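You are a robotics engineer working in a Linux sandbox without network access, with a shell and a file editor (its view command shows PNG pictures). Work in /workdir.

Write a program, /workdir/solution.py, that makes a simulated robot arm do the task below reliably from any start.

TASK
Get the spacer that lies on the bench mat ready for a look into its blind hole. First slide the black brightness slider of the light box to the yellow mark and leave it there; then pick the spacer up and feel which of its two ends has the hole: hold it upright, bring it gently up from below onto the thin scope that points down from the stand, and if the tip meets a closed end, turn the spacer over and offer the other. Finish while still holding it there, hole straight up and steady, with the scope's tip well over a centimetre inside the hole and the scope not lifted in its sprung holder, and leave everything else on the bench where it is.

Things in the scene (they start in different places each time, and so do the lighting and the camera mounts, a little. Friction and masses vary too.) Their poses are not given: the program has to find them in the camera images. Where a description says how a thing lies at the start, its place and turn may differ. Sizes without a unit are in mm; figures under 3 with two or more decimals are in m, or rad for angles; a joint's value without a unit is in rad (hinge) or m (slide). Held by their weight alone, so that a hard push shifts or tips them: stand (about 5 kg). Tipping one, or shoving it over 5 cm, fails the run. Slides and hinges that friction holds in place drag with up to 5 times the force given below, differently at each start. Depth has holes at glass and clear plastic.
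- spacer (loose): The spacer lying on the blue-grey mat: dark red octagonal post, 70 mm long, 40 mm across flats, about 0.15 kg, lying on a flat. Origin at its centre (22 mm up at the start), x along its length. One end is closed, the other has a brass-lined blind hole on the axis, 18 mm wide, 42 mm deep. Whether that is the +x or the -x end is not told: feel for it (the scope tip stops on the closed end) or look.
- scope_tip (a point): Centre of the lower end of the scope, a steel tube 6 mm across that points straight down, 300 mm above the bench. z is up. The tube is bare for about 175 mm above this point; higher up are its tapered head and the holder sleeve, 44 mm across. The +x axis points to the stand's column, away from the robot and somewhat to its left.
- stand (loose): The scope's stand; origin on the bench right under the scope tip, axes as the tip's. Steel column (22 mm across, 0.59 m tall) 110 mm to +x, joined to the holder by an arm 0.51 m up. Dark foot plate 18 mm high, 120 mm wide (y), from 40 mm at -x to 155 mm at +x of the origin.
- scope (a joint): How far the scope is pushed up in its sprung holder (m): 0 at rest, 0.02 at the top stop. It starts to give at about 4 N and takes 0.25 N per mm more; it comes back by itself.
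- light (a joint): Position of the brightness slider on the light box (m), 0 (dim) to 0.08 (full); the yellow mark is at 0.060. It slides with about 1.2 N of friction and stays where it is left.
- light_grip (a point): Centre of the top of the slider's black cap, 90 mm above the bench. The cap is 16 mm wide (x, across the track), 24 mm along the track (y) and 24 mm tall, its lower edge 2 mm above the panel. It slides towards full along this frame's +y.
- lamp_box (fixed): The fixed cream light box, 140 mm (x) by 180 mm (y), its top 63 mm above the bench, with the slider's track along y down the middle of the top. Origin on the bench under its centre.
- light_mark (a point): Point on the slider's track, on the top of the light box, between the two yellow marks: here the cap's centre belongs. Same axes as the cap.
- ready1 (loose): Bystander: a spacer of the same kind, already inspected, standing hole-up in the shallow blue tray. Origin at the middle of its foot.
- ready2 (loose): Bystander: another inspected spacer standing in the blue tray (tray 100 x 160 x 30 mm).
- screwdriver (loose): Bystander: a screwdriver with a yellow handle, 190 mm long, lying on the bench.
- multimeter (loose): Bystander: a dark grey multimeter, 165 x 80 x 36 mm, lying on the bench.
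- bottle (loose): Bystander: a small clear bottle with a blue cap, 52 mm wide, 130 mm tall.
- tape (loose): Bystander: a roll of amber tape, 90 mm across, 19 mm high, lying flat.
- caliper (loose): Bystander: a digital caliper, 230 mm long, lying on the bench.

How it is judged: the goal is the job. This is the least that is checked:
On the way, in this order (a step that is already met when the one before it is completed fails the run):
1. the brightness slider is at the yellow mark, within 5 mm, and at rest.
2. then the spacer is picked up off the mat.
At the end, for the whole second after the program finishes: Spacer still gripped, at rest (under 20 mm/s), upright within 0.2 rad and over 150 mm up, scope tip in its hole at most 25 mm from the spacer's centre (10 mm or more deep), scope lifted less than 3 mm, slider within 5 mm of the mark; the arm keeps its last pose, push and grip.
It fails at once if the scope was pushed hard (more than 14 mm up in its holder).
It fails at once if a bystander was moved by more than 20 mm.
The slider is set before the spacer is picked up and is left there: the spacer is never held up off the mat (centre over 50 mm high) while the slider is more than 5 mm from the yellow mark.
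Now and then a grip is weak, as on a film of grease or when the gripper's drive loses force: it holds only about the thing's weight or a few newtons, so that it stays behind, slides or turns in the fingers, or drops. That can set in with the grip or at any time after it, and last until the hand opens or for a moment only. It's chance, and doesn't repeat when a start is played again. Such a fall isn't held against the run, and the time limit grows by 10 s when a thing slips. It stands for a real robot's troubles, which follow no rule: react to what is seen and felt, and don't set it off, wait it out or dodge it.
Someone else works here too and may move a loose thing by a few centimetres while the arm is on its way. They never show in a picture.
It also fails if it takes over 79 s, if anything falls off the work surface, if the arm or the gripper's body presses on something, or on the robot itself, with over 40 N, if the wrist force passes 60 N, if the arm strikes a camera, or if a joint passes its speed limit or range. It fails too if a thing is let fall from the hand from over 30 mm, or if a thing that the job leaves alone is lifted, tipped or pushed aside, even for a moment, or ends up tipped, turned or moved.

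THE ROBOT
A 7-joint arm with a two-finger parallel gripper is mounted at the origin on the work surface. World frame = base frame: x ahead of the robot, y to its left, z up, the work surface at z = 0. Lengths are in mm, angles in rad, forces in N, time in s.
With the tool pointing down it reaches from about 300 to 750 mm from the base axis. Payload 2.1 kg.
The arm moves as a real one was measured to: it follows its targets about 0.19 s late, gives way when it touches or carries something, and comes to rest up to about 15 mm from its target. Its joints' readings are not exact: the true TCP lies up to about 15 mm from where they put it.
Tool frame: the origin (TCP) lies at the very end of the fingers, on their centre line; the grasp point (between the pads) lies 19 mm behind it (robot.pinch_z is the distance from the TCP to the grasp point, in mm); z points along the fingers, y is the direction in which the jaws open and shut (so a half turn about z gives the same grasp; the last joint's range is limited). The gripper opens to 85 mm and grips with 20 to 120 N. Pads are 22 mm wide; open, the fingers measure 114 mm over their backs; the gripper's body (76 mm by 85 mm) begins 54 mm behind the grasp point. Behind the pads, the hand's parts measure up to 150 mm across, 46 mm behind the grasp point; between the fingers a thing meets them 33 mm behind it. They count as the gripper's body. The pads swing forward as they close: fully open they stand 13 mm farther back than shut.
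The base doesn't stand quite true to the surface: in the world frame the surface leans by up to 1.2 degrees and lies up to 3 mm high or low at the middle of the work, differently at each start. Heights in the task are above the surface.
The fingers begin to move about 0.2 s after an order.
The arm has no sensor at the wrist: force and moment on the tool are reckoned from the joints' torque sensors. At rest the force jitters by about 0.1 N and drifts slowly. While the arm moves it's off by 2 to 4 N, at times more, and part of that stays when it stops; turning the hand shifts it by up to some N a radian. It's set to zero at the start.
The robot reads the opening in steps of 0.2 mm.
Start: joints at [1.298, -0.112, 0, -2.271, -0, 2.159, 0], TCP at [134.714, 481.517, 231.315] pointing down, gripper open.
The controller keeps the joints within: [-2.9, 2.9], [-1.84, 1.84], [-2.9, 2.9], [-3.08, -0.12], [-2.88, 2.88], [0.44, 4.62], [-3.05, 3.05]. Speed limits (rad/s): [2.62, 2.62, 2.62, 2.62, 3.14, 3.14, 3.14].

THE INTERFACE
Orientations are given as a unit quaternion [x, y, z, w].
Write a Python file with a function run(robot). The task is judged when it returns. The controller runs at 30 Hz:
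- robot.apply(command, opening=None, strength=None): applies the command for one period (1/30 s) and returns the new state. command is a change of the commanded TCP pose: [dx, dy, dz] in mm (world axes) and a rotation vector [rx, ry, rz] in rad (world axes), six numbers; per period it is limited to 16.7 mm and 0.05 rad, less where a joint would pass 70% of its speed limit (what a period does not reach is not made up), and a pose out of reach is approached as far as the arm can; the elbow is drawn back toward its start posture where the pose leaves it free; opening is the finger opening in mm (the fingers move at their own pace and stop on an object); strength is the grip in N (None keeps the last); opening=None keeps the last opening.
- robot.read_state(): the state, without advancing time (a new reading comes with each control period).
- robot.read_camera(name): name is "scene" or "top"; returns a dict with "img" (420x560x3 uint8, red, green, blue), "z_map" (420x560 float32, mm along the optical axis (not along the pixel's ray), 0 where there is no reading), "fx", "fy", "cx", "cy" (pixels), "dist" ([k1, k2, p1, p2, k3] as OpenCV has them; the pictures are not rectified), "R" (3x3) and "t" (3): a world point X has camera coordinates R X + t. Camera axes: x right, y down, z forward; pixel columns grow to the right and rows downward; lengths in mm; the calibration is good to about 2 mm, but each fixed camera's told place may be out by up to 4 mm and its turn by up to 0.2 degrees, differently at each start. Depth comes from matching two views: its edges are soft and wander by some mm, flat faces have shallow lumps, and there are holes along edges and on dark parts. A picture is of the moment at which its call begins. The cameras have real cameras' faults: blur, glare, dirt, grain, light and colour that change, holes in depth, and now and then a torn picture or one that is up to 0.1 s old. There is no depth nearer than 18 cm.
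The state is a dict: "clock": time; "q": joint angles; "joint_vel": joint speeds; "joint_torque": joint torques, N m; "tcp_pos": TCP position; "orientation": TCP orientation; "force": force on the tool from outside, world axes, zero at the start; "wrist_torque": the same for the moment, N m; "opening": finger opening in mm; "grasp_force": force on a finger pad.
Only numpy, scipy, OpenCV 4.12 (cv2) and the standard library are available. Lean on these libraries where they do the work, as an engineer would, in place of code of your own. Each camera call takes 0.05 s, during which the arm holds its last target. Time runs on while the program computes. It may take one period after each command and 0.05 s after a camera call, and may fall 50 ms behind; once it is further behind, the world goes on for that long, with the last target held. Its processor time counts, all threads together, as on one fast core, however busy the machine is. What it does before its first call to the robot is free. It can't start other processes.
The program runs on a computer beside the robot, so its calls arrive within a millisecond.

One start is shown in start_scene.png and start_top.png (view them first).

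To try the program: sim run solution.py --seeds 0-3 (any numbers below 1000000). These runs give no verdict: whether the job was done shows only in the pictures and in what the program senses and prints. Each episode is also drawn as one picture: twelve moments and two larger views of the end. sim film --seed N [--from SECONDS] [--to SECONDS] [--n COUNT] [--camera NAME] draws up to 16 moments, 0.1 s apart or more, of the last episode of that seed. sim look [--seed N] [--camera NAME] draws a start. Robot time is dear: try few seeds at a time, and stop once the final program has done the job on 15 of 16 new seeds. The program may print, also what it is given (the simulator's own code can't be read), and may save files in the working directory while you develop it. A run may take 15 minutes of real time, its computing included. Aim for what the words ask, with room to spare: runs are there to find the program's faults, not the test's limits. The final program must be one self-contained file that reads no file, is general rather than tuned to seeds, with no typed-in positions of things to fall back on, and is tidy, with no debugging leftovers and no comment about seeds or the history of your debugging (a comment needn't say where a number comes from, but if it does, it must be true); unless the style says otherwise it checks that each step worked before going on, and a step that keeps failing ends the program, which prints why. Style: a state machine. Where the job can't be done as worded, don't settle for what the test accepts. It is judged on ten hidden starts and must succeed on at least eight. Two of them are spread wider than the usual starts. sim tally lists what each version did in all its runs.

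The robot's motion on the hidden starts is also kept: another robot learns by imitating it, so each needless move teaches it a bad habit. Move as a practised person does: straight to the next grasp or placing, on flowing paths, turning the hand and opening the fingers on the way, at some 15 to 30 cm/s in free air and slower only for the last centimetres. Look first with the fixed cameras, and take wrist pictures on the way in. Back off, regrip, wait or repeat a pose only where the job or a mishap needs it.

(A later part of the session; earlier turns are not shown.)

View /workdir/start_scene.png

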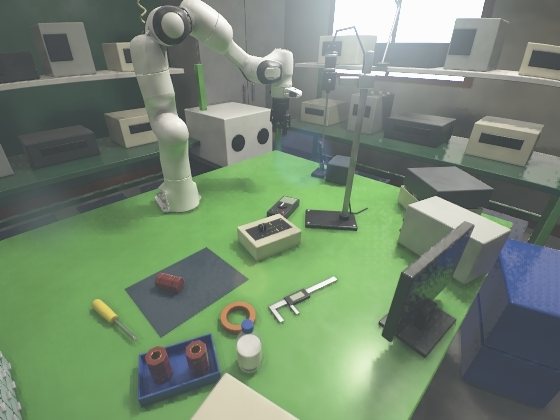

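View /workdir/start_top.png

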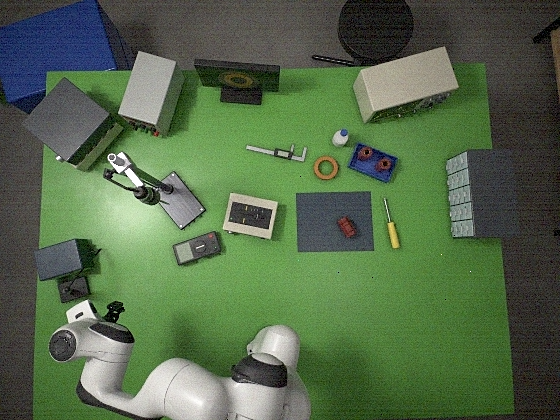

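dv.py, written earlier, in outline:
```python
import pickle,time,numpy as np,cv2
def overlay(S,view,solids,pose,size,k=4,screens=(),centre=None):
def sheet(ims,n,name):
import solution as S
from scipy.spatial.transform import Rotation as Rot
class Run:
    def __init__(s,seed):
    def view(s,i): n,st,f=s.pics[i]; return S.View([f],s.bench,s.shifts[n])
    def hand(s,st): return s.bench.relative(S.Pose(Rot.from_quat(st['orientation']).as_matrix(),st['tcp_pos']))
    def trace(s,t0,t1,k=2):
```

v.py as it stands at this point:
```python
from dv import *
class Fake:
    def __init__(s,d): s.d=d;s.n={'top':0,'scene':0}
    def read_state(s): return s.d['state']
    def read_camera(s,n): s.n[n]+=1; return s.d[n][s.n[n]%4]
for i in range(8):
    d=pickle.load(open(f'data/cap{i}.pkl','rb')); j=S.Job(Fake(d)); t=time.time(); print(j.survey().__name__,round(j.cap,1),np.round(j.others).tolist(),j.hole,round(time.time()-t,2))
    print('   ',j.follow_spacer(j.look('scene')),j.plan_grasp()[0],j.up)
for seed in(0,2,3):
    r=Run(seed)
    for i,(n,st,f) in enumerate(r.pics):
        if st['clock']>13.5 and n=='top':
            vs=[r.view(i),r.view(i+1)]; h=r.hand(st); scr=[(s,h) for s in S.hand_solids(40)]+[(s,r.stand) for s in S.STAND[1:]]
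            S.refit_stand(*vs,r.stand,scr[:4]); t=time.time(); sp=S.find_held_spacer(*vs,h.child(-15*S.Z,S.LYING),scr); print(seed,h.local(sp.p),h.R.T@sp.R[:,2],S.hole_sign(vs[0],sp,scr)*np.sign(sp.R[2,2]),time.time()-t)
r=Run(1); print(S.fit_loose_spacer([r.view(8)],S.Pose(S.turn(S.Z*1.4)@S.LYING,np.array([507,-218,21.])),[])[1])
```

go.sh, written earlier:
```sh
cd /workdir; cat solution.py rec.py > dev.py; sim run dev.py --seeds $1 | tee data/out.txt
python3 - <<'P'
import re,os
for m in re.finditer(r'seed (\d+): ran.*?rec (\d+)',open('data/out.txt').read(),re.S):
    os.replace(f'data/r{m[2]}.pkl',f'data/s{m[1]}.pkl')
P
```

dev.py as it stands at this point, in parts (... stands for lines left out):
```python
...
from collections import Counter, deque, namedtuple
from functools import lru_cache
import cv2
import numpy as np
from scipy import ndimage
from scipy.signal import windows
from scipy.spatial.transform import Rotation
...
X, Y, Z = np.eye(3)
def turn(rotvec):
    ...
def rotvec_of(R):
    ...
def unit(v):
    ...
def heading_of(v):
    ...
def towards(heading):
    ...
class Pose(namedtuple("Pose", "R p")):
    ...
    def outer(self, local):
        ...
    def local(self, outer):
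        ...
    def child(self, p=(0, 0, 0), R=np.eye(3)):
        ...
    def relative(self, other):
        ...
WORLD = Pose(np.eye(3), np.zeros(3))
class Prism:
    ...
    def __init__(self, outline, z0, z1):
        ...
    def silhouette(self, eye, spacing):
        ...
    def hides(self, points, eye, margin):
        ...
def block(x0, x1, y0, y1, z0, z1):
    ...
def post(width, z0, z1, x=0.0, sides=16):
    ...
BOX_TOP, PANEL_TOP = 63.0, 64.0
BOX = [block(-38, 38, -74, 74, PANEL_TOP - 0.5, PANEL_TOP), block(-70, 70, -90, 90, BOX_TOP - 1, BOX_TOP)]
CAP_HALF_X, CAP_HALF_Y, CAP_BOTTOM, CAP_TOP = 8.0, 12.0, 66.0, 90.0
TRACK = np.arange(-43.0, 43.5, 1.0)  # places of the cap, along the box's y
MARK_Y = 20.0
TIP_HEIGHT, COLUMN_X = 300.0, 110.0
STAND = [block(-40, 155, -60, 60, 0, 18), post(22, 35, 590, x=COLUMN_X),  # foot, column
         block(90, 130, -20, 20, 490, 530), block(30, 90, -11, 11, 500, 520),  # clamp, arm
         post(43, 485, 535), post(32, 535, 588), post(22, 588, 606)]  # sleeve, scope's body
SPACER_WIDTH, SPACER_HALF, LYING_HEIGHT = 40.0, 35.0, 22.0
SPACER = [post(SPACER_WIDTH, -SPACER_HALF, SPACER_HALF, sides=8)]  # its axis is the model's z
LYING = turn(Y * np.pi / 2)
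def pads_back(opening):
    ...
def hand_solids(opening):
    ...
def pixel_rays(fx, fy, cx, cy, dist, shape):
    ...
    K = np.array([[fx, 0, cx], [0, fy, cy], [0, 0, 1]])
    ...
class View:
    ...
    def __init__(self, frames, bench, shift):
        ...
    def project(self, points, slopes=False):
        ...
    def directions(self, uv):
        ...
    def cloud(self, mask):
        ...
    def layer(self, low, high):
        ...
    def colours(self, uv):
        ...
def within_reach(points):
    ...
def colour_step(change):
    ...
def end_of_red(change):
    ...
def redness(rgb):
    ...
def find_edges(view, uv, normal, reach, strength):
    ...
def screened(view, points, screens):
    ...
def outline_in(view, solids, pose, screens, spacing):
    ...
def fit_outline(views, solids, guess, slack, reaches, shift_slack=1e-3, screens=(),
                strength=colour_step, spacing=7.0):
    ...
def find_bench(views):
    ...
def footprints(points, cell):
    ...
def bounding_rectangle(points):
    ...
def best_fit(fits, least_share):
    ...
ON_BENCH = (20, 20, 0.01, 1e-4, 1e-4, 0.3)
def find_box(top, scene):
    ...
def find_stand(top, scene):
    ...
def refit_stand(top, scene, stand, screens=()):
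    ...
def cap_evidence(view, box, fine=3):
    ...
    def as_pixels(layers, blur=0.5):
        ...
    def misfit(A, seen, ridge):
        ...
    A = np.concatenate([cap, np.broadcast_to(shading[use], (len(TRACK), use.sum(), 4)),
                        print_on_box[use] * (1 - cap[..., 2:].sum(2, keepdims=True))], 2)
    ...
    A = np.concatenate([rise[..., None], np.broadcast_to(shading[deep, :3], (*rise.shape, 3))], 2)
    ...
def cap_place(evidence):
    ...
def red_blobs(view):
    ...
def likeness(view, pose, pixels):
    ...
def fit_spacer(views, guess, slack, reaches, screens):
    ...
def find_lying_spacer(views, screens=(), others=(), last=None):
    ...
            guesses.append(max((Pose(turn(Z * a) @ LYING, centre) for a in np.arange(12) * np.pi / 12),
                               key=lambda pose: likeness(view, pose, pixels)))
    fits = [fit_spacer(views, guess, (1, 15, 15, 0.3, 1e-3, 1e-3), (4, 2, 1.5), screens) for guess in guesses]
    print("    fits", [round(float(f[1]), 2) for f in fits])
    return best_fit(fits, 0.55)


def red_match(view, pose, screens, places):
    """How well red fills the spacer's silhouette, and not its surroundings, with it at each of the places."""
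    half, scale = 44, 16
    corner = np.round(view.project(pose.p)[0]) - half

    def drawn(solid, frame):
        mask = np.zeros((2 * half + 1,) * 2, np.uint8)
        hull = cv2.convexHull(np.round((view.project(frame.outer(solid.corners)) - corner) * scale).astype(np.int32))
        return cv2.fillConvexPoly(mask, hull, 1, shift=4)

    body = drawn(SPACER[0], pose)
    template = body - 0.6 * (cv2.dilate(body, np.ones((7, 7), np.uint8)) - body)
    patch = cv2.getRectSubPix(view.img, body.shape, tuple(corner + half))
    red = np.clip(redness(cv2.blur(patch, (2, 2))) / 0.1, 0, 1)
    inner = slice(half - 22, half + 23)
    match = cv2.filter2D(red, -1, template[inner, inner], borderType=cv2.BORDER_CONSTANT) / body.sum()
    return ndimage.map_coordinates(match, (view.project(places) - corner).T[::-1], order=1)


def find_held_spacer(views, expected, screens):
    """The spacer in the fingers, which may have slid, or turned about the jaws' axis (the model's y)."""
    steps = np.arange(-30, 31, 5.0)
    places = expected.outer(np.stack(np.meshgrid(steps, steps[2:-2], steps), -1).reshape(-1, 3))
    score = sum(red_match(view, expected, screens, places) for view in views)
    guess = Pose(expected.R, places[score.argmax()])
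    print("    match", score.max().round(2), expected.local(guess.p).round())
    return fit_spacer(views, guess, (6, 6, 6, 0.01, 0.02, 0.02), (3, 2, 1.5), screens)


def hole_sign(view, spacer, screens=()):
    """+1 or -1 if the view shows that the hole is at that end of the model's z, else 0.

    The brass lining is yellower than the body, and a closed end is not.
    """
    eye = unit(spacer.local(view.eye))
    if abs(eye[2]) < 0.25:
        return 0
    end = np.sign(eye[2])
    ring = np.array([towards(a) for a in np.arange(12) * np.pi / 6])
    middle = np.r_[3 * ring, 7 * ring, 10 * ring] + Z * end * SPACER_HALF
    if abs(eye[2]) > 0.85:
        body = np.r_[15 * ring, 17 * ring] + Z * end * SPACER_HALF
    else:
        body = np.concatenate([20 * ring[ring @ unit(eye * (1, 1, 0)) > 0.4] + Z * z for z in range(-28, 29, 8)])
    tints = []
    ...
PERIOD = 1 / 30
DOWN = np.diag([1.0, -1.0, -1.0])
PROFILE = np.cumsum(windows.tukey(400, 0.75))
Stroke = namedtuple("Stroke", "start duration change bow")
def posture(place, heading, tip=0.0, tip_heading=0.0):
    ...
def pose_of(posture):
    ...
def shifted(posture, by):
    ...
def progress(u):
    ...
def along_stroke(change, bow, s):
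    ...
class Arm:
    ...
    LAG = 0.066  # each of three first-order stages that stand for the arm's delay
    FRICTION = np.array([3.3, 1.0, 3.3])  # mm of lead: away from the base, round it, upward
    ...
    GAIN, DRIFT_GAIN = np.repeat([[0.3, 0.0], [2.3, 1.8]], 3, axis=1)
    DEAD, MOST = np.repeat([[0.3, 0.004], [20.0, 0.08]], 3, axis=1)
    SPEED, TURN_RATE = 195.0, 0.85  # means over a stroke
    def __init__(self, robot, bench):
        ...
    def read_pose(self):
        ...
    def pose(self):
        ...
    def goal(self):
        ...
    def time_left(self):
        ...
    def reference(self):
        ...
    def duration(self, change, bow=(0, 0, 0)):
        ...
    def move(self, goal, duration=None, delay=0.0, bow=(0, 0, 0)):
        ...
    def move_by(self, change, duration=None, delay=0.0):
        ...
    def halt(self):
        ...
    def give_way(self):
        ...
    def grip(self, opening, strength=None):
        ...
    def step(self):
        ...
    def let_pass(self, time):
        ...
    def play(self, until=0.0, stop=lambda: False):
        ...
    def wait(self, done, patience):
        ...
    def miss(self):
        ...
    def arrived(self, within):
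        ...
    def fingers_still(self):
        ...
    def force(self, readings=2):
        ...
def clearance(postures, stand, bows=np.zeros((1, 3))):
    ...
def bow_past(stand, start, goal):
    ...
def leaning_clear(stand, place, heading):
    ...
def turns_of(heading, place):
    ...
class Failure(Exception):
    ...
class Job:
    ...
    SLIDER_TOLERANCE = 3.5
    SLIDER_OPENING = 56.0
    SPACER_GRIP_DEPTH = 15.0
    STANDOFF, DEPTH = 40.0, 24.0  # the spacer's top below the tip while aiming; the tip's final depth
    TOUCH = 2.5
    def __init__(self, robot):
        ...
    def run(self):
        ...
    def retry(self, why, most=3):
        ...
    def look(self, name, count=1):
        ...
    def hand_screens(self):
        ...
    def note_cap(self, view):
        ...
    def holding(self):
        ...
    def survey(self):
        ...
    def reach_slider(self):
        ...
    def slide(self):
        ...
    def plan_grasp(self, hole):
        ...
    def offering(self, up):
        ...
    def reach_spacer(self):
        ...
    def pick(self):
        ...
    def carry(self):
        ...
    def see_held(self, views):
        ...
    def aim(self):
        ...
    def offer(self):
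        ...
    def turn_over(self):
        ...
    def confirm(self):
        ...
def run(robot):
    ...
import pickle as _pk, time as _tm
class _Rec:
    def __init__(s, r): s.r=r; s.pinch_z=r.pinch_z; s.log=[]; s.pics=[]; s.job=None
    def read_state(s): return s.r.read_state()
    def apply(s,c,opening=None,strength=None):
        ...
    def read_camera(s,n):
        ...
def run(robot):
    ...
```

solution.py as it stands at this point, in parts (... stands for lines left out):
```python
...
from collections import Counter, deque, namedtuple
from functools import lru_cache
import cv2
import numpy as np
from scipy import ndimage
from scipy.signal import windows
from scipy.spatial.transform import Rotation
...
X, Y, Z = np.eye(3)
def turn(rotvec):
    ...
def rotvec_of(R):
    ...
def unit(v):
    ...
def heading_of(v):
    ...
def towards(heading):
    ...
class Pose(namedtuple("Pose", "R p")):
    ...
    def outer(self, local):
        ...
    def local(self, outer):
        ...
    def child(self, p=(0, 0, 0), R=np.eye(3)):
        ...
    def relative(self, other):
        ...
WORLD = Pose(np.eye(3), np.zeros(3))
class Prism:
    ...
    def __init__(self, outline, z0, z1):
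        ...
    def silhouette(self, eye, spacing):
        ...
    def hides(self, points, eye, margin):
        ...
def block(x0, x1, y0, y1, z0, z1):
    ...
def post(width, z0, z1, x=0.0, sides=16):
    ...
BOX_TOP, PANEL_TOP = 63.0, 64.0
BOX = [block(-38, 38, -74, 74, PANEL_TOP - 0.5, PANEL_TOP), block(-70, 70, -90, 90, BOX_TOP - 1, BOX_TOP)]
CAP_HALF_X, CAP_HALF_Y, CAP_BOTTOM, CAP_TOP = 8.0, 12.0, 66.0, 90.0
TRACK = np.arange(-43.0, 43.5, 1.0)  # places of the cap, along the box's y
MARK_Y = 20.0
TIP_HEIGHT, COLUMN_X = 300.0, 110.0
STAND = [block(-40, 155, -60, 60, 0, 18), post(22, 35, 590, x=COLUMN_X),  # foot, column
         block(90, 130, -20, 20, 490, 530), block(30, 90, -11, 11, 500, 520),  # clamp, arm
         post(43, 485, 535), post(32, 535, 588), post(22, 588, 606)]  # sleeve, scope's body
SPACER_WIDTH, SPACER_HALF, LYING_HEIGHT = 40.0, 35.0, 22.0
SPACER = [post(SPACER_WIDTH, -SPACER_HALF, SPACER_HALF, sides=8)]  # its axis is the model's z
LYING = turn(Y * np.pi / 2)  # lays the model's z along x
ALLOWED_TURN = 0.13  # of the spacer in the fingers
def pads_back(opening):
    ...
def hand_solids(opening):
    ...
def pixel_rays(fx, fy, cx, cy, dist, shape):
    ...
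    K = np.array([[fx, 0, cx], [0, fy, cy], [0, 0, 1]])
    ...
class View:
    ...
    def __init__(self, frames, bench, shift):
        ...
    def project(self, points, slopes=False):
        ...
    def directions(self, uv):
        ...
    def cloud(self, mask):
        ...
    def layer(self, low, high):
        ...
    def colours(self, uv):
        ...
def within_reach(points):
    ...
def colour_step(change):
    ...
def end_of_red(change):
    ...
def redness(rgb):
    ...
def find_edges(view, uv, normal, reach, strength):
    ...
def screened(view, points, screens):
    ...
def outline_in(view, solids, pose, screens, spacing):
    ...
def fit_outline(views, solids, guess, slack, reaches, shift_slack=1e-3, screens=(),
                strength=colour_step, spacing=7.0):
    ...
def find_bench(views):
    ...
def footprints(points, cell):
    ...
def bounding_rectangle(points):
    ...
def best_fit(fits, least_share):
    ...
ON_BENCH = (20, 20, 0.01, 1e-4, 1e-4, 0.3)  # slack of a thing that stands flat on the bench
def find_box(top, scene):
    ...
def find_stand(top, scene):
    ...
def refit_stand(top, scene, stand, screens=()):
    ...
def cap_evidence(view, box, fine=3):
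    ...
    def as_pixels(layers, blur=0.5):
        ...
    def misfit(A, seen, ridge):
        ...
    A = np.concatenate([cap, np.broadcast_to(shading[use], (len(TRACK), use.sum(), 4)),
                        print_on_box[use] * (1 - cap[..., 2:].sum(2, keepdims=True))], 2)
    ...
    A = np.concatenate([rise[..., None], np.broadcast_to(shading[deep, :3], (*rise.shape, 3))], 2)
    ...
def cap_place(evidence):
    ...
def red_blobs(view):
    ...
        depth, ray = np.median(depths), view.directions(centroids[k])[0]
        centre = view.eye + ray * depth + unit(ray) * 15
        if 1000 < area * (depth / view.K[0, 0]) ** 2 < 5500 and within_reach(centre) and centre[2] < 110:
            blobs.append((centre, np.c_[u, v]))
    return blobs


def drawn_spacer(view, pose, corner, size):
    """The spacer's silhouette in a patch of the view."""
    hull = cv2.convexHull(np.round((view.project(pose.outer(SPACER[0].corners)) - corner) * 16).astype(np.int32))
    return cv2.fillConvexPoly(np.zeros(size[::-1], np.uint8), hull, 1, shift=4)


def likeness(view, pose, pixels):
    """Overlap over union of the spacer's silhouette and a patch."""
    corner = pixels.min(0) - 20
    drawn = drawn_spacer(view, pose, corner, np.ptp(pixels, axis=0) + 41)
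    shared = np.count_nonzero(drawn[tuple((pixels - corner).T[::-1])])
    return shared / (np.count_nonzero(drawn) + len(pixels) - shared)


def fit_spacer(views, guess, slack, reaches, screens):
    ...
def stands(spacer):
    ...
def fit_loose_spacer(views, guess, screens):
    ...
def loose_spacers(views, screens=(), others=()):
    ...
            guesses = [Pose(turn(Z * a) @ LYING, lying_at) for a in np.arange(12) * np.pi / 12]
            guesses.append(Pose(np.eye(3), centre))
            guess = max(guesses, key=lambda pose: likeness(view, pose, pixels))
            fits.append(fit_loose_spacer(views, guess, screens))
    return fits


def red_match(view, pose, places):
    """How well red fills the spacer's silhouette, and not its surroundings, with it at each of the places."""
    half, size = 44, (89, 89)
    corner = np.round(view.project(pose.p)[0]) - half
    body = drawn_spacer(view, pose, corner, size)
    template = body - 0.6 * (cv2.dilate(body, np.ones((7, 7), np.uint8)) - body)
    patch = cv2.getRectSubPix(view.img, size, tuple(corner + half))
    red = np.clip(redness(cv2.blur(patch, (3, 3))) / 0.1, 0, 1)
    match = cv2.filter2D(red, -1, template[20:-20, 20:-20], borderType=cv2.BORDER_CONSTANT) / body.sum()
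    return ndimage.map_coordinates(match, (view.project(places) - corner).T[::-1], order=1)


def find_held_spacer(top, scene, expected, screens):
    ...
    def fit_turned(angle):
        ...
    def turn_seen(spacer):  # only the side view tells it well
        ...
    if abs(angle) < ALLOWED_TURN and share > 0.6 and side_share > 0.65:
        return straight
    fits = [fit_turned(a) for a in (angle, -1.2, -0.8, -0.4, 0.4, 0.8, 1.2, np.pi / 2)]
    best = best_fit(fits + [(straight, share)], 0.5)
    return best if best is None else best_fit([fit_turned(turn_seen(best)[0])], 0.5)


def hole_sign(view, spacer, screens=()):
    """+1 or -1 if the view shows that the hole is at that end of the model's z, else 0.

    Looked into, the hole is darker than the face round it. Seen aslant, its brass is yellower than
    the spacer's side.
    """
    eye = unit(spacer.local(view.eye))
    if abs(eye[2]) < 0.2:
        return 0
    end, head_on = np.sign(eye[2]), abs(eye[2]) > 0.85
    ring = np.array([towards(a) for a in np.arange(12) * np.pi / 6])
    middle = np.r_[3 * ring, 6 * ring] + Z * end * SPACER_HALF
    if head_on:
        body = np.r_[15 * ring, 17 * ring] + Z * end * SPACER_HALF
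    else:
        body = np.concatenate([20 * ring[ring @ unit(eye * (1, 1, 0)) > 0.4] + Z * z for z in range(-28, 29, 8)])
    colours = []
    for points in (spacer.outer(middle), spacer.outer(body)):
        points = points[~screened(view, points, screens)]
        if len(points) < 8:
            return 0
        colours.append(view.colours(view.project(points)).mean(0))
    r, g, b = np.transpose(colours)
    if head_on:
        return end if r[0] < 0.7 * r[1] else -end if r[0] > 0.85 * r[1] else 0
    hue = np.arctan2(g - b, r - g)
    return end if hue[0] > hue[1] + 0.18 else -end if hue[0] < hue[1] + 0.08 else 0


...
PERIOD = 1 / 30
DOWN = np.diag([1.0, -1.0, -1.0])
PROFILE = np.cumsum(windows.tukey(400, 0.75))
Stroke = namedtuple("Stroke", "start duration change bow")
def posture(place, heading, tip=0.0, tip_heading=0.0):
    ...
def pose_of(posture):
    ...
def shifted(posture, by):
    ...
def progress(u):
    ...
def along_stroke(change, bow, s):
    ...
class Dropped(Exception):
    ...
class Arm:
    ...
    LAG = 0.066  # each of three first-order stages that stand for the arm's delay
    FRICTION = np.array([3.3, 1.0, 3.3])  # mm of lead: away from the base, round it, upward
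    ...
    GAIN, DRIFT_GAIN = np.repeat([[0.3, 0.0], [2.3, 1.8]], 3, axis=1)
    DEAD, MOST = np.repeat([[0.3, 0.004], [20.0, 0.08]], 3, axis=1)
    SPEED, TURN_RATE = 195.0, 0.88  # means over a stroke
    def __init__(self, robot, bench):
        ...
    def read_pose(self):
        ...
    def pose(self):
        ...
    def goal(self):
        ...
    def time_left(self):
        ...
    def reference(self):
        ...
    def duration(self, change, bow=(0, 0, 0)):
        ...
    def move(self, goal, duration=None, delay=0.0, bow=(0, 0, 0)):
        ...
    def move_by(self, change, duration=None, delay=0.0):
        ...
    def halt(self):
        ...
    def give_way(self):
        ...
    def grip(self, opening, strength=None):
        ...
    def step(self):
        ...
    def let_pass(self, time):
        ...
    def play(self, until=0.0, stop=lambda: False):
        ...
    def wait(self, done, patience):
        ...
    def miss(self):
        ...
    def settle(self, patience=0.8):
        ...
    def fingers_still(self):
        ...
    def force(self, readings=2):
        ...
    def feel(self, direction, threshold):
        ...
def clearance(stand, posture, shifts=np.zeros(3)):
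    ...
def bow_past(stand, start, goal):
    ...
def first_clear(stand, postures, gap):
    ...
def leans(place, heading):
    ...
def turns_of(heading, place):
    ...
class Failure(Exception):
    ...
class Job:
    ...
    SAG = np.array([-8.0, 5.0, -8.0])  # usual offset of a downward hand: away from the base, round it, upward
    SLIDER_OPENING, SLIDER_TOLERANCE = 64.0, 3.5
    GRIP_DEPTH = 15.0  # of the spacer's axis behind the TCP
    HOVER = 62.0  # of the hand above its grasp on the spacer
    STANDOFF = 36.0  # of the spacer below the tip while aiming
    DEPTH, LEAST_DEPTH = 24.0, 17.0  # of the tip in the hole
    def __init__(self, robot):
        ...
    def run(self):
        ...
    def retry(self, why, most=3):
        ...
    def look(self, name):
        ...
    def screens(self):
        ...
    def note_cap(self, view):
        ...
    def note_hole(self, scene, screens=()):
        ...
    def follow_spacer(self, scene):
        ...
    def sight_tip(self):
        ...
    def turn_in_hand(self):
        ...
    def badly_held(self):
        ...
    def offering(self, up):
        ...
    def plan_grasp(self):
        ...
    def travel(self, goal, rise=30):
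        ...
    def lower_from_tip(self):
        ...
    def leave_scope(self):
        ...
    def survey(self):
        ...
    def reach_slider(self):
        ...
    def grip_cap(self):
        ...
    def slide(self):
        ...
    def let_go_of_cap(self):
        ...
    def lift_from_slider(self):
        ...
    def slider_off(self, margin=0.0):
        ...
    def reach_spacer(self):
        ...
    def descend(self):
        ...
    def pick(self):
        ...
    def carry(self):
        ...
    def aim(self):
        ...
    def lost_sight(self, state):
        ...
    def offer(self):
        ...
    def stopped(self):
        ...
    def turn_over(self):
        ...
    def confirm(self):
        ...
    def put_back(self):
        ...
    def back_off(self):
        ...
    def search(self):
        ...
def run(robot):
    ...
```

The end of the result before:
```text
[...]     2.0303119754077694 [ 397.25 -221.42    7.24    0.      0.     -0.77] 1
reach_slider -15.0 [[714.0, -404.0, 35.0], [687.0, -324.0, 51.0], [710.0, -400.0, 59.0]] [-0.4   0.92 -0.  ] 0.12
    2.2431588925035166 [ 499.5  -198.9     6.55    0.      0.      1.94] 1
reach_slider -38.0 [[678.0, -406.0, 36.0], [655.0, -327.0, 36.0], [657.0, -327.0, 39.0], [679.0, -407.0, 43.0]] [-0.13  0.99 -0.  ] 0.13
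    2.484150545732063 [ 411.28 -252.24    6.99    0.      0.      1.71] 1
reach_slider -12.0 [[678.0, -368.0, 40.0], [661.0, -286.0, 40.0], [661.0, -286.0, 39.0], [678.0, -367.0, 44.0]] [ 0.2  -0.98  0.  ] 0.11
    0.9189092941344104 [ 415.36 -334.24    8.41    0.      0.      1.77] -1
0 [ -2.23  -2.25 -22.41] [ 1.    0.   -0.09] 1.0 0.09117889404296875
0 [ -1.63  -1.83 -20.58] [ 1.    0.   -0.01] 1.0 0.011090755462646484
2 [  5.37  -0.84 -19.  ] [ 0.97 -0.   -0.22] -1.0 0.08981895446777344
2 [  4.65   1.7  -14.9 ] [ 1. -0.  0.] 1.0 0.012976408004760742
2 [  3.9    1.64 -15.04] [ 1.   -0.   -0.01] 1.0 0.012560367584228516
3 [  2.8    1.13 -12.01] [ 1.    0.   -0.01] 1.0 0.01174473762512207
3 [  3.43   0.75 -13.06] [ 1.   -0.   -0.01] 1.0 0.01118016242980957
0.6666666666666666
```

```bash
cd /workdir; cat > v.py <<'E'
from dv import *
A=[];B=[]
def both(c): return np.maximum(S.end_of_red(c),S.colour_step(c))
for seed in(0,2,3):
    r=Run(seed)
    for i,(n,st,f) in enumerate(r.pics):
        if st['clock']>13.5 and n=='top':
            vs=[r.view(i),r.view(i+1)]; h=r.hand(st); scr=[(s,h) for s in S.hand_solids(40)]+[(s,r.stand) for s in S.STAND[1:]]
            S.refit_stand(*vs,r.stand,scr[:4]); ex=h.child(-15*S.Z,S.LYING); steps=np.arange(-30,31,5.); pl=ex.outer(np.stack(np.meshgrid(steps,steps[3:-3],steps),-1).reshape(-1,3))
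            g=S.Pose(ex.R,pl[sum(S.red_match(v,ex,pl) for v in vs).argmax()]); sp,sh=S.fit_spacer(vs,g,(6,6,6,.01,.02,.02),(3,2,1.5),scr); print(seed,h.local(g.p),h.local(sp.p),round(sh,2))
            for stg in(S.end_of_red,S.colour_step,both):
                out=[]
                for th in(-.3,-.15,0,.15,.3):
                    p,s=S.fit_outline(vs[1:],S.SPACER,sp.child(R=S.turn(S.Y*th)),(3,3,3,.01,.3,.01),(3,2,1.5),screens=scr,strength=stg,spacing=4); out.append((h.relative(p).R[2,2],s))
                    if th==0 and stg is S.end_of_red: B.append(overlay(S,vs[1],S.SPACER,p,(260,400),10,scr,sp.p))
                print('    tilt',np.array(out).T[0],np.array(out).T[1])
sheet(B,7,'a')
E
python3 v.py
```

View /workdir/pics/a.png

```text
0 [-30.   0. -20.] [-11.54  -1.63 -20.87] 0.58
    tilt [-0.04 -0.08 -0.08 -0.09 -0.09] [0.95 1.   1.   0.97 0.97]
    tilt [ 0.16  0.08  0.04 -0.06 -0.04] [0.75 0.79 0.67 0.94 0.62]
    tilt [ 0.12  0.08  0.04 -0.04 -0.02] [0.78 0.79 0.8  0.97 0.62]
0 [ -5.   0. -20.] [ -1.63  -1.83 -20.58] 0.84
    tilt [ 0.   -0.02 -0.01 -0.01 -0.01] [0.81 0.86 0.89 0.83 0.89]
    tilt [ 0.39  0.02  0.02 -0.05 -0.14] [0.73 0.97 0.92 0.92 0.79]
    tilt [ 0.43  0.    0.01  0.01 -0.04] [0.69 0.92 0.89 0.89 0.83]
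2 [-30.   0. -15.] [-31.46   0.21 -10.74] 0.27
    tilt [ 0.09  0.05  0.01 -0.08 -0.16] [0.33 0.31 0.29 0.29 0.29]
    tilt [ 0.22 -0.13 -0.13 -0.15 -0.14] [0.39 0.43 0.42 0.4  0.41]
    tilt [ 0.2  -0.03 -0.14 -0.15 -0.14] [0.41 0.36 0.42 0.42 0.41]
2 [ 30.   5. -20.] [  4.65   1.7  -14.9 ] 0.78
    tilt [0.06 0.05 0.03 0.03 0.02] [1.   1.   0.97 1.   0.97]
    tilt [ 0.03  0.02  0.02  0.01 -0.29] [1.   1.   1.   1.   0.93]
    tilt [ 0.03  0.02  0.02  0.02 -0.29] [1.   1.   1.   1.   0.93]
2 [  5.   5. -20.] [  3.9    1.64 -15.04] 0.84
    tilt [-0.01 -0.01 -0.02 -0.03 -0.04] [1.   0.97 1.   0.97 0.97]
    tilt [ 0.05 -0.04 -0.04 -0.05 -0.05] [0.85 0.86 0.89 0.89 0.89]
    tilt [ 0.04 -0.04 -0.04 -0.05 -0.05] [0.91 0.94 0.97 0.94 0.89]
3 [-10.   0. -10.] [  2.8    1.13 -12.01] 0.83
    tilt [-0.01 -0.03 -0.03 -0.04 -0.03] [0.98 0.98 1.   0.98 0.98]
    tilt [-0.01 -0.02 -0.02 -0.03 -0.03] [0.91 0.88 0.88 0.88 0.9 ]
    tilt [-0.01 -0.02 -0.02 -0.03 -0.04] [0.98 0.98 1.   1.   1.  ]
3 [ -5.  -0. -15.] [  3.43   0.75 -13.06] 0.74
    tilt [-0.01 -0.01 -0.02 -0.02 -0.03] [0.92 0.94 0.9  0.88 0.9 ]
    tilt [ 0.12 -0.03 -0.03 -0.04 -0.04] [0.73 0.88 0.88 0.9  0.93]
    tilt [ 0.05 -0.04 -0.03 -0.03 -0.04] [0.82 0.91 0.91 0.9  0.93]
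```

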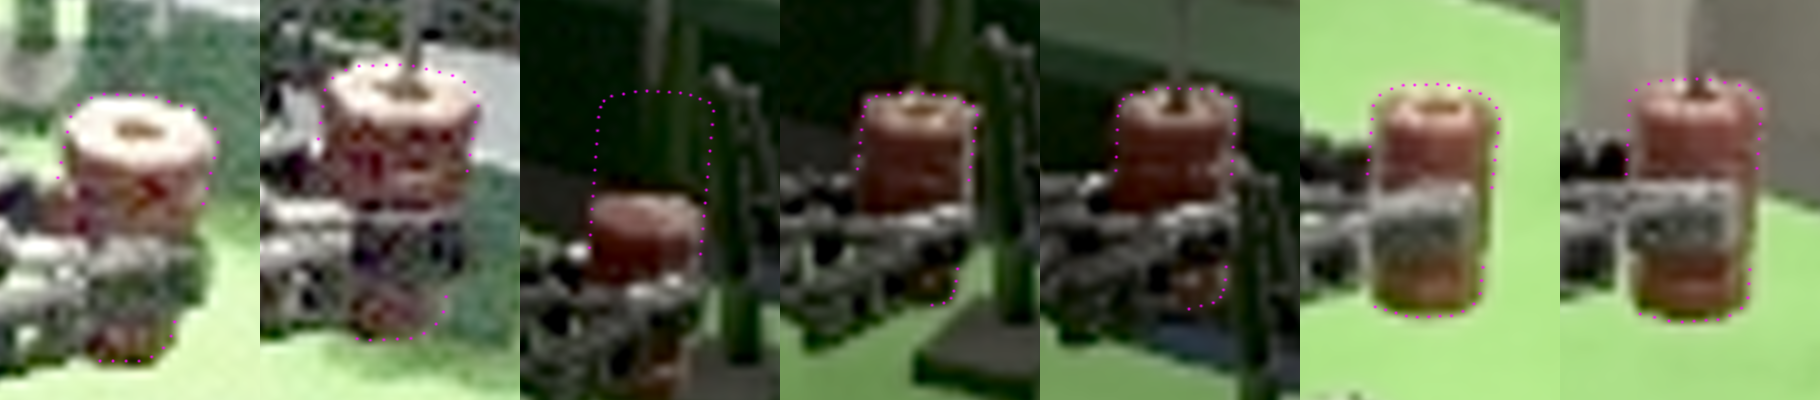

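```bash
cd /workdir; python3 - <<'E'
s=open('solution.py').read()
def rep(a,b,new):
    global s
    i=s.index(a); j=s.index(b,i) if b else len(s); s=s[:i]+new+s[j:]
rep('def drawn_spacer','def likeness','''def drawn(view, solid, pose, corner, size):
    """The solid's silhouette in a patch of the view."""
    hull = cv2.convexHull(np.round((view.project(pose.outer(solid.corners)) - corner) * 16).astype(np.int32))
    return cv2.fillConvexPoly(np.zeros(size[::-1], np.uint8), hull, 1, shift=4)


''')
s=s.replace('''    drawn = drawn_spacer(view, pose, corner, np.ptp(pixels, axis=0) + 41)
    shared = np.count_nonzero(drawn[tuple((pixels - corner).T[::-1])])
    return shared / (np.count_nonzero(drawn) + len(pixels) - shared)''','''    body = drawn(view, SPACER[0], pose, corner, np.ptp(pixels, axis=0) + 41)
    shared = np.count_nonzero(body[tuple((pixels - corner).T[::-1])])
    return shared / (np.count_nonzero(body) + len(pixels) - shared)''')
rep('def red_match','def hole_sign','''def red_match(view, pose, screens, places):
    """Red in the spacer's silhouette less what is plainly not red, with the spacer at each of the places."""
    half, size = 44, (89, 89)
    corner = np.round(view.project(pose.p)[0]) - half
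    patch = cv2.getRectSubPix(view.img, size, tuple(corner + half))
    red = np.clip(redness(cv2.blur(patch, (3, 3))) / 0.1, 0, 1)
    in_sight = sum(drawn(view, solid, frame, corner, size) for solid, frame in screens) == 0
    body = drawn(view, SPACER[0], pose, corner, size)[20:-20, 20:-20].astype(np.float32)
    match = cv2.filter2D(red - 0.6 * (1 - red) * in_sight, -1, body / body.sum(), borderType=cv2.BORDER_CONSTANT)
    return ndimage.map_coordinates(match, (view.project(places) - corner).T[::-1], order=1)


def find_held_spacer(top, scene, expected, screens):
    """The spacer in a level hand. It may have slid, or turned about the jaws' axis (the model's y)."""
    views, steps = [top, scene], np.arange(-30, 31, 5.0)
    grid = np.stack(np.meshgrid(steps[2:-2], steps[3:-3], steps), -1).reshape(-1, 3)
    places = expected.outer(grid)

    def fit_turned(angle):
        guess = expected.child(R=turn(Y * angle))
        score = sum(red_match(view, guess, screens, places) for view in views)
        starts = {score.argmax(), np.argmax(score - abs(grid[:, 2]))}  # the best, and the best that has not slid
        return max((fit_spacer(views, Pose(guess.R, places[k]), (6, 6, 6, 0.01, 0.02, 0.02), (4, 2, 1.5), screens)
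                    for k in starts), key=lambda fit: fit[1])

    def turn_seen(spacer):  # only the side view tells it well
        spacer, share = fit_spacer([scene], spacer, (3, 3, 3, 0.01, 0.2, 0.01), (3, 2, 1.5), screens)
        axis = expected.R.T @ spacer.R[:, 2]
        return np.arctan(axis[0] / axis[2]), share

    straight, share = fit_turned(0.0)
    angle, side_share = turn_seen(straight)
    if abs(angle) < ALLOWED_TURN and share > 0.6 and side_share > 0.7:
        return straight
    turns = [turn_seen(fit_turned(a)[0]) for a in (-1.2, -0.8, -0.4, 0.4, 0.8, 1.2, np.pi / 2)]
    angle = max(turns + [(angle, side_share + 0.05)], key=lambda found: found[1])[0]
    return best_fit([fit_turned(angle)], 0.5)


''')
open('solution.py','w').write(s)
E
cat > held.py <<'E'
from dv import *
import sys
for seed in map(int,sys.argv[1:]):
    r=Run(seed)
    for i,(n,st,f) in enumerate(r.pics):
        h=r.hand(st)
        if abs(h.R[2,2])<.1 and n=='top' and 35<st['opening']<44:
            vs=[r.view(i),r.view(i+1)]; scr=[(s,h) for s in S.hand_solids(40)]+[(s,r.stand) for s in S.STAND[1:]]
            S.refit_stand(*vs,r.stand,scr[:4]); out=[]
            for dx,th in((0,0),(15,0),(-15,0),(0,.2),(0,-.2),(0,.6),(0,-1)):
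                sp=S.find_held_spacer(*vs,h.child((dx,0,-15),S.LYING@S.turn(S.Y*th)),scr); out.append('None' if sp is None else '%s %.2f'%(h.local(sp.p).round().astype(int),(h.R.T@sp.R[:,2])[2]))
            print(seed,' | '.join(out))
E
python3 held.py 0 2 3
```

```bash
cd /workdir; bash go.sh 1,4-6
```

```text
0 [ -2  -2 -21] -0.01 | [ -2  -2 -21] -0.01 | [ -2  -2 -21] -0.01 | [ -2  -2 -25] -0.19 | [ -2  -2 -22] -0.06 | [ -2  -2 -23] -0.09 | [ -2  -2 -23] -0.09
0 [ -1  -2 -21] -0.01 | [  0  -2 -20] -0.01 | [ -1  -2 -21] -0.01 | [ -1  -2 -21] -0.03 | [ -2  -2 -20] 0.00 | [ -2  -2 -21] -0.00 | [ -2  -2 -20] 0.02
2 [  9  -1 -12] -0.00 | [  9  -1 -12] 0.00 | [  9  -1 -12] -0.00 | [  9  -1 -11] 0.04 | [  9  -1 -12] 0.03 | [  3  -1 -27] -0.57 | [  9  -1 -12] 0.03
2 [  4   2 -15] -0.00 | [  4   2 -15] -0.00 | [  4   2 -15] -0.00 | [  4   2 -17] 0.07 | [  5   2 -20] 0.19 | [  4   2 -15] -0.00 | [  4   2 -17] 0.06
2 [  4   2 -15] -0.01 | [  4   2 -15] -0.01 | [  4   2 -15] -0.01 | [ 3  1 -8] -0.22 | [  4   2 -15] -0.00 | [  4   2 -15] -0.01 | [  4   2 -15] -0.01
3 [  3   1 -12] -0.01 | [  3   1 -12] -0.01 | None | [  3   1 -12] -0.04 | [  3   1 -12] -0.02 | [  3   1 -12] -0.02 | [  3   1 -12] -0.01
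3 [  3   1 -12] -0.00 | [  3   1 -12] -0.00 | [  3   1 -12] -0.00 | [  3   1 -13] -0.03 | [ 16  -2 -32] 0.98 | [  4   1 -13] -0.03 | [  4   1 -13] -0.03
```

```text
seed 1: ran (19.82 s, 0.12 s of it while the program computed)
  peaks (forces smoothed over 0.04 s; joint_speed as a share of its limit): {'wrist_N': 8.52, 'joint_speed': 0.56}
  printed:
      0.0 s  survey
      0.4 s  reach_slider
      4.8 s  grip_cap
      5.7 s  slide
      7.6 s  reach_spacer
      9.2 s  descend
     10.7 s  pick
     11.3 s  carry
     11.3 s  aim
          way [-1.3 -1.9 36.6] in hand [  3.1  -2.2 -11.2] turn -0.01 top 1.0 off [-12.3   1.9 -13.4]
     15.7 s  offer
     18.4 s  confirm
          way [  2.    1.1 -22.2] in hand [  3.2  -2.6 -11.5] turn -0.00 top 1.0 off [-12.3   1.9 -13.4]
    done: the tip is 22 mm deep in the hole and 2.3 mm off its axis; the slider is +1.8 mm from the mark
    rec 545112
seed 4: ran (21.42 s, 0.15 s of it while the program computed)
  peaks (forces smoothed over 0.04 s; joint_speed as a share of its limit): {'wrist_N': 14.12, 'joint_speed': 0.5}
  printed:
      0.0 s  survey
      0.5 s  reach_slider
      5.4 s  grip_cap
      6.3 s  slide
      8.6 s  reach_spacer
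     10.3 s  descend
     11.8 s  pick
     12.4 s  carry
     12.4 s  aim
          way [ 0.7 -6.5 40.7] in hand [ 0.9 -3.9 -7. ] turn -0.00 top 1.0 off [-15.    6.7 -10.3]
     16.3 s  offer
     20.0 s  confirm
          way [  0.6   1.3 -21.9] in hand [ 0.4 -3.6 -6.7] turn 0.00 top 1.0 off [-15.    6.7 -10.3]
    done: the tip is 22 mm deep in the hole and 1.4 mm off its axis; the slider is +0.0 mm from the mark
    rec 553209
seed 5: ran (23.61 s, 0.14 s of it while the program computed)
  peaks (forces smoothed over 0.04 s; joint_speed as a share of its limit): {'wrist_N': 10.89, 'joint_speed': 0.34}
  printed:
      0.0 s  survey
      0.4 s  reach_slider
      5.3 s  grip_cap
      6.3 s  slide
      8.4 s  reach_spacer
      9.9 s  descend
     11.3 s  pick
     12.0 s  carry
     12.0 s  aim
          way [ 1.7 -3.  47.9] in hand [  7.4   3.  -10.4] turn -0.01 top 1.0 off [-11.4   7.  -10.6]
     15.5 s  offer
     17.8 s  stopped
             the tip missed the hole
     17.8 s  aim
          way [ 0.3  2.8 39.6] in hand [  5.6   3.1 -11.6] turn -0.01 top 1.0 off [-11.4   7.  -10.6]
     19.2 s  offer
     22.2 s  confirm
          way [ -0.1  -0.3 -22.9] in hand [  5.7   2.5 -10.4] turn -0.01 top 1.0 off [-11.4   7.  -10.6]
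    done: the tip is 23 mm deep in the hole and 0.3 mm off its axis; the slider is -0.7 mm from the mark
    rec 535373
seed 6: ran (19.88 s, 0.12 s of it while the program computed)
  peaks (forces smoothed over 0.04 s; joint_speed as a share of its limit): {'wrist_N': 11.99, 'joint_speed': 0.37}
  printed:
      0.0 s  survey
      0.4 s  reach_slider
      4.7 s  grip_cap
      5.6 s  slide
      7.4 s  reach_spacer
      9.1 s  descend
     10.6 s  pick
     11.2 s  carry
     11.2 s  aim
          way [-1.1  0.6 46.1] in hand [  4.8   0.  -13.1] turn -0.01 top 1.0 off [-11.2   3.  -11.6]
     14.8 s  offer
     18.4 s  confirm
          way [  0.    0.8 -21.3] in hand [  5.7  -0.6 -12.3] turn -0.01 top 1.0 off [-11.2   3.  -11.6]
    done: the tip is 21 mm deep in the hole and 0.8 mm off its axis; the slider is +0.7 mm from the mark
    rec 548235
seed 1 drawn, picture: /workdir/pics/film_21_1.png
seed 4 drawn, picture: /workdir/pics/film_21_4.png
seed 5 drawn, picture: /workdir/pics/film_21_5.png
seed 6 drawn, picture: /workdir/pics/film_21_6.png
4 run
```

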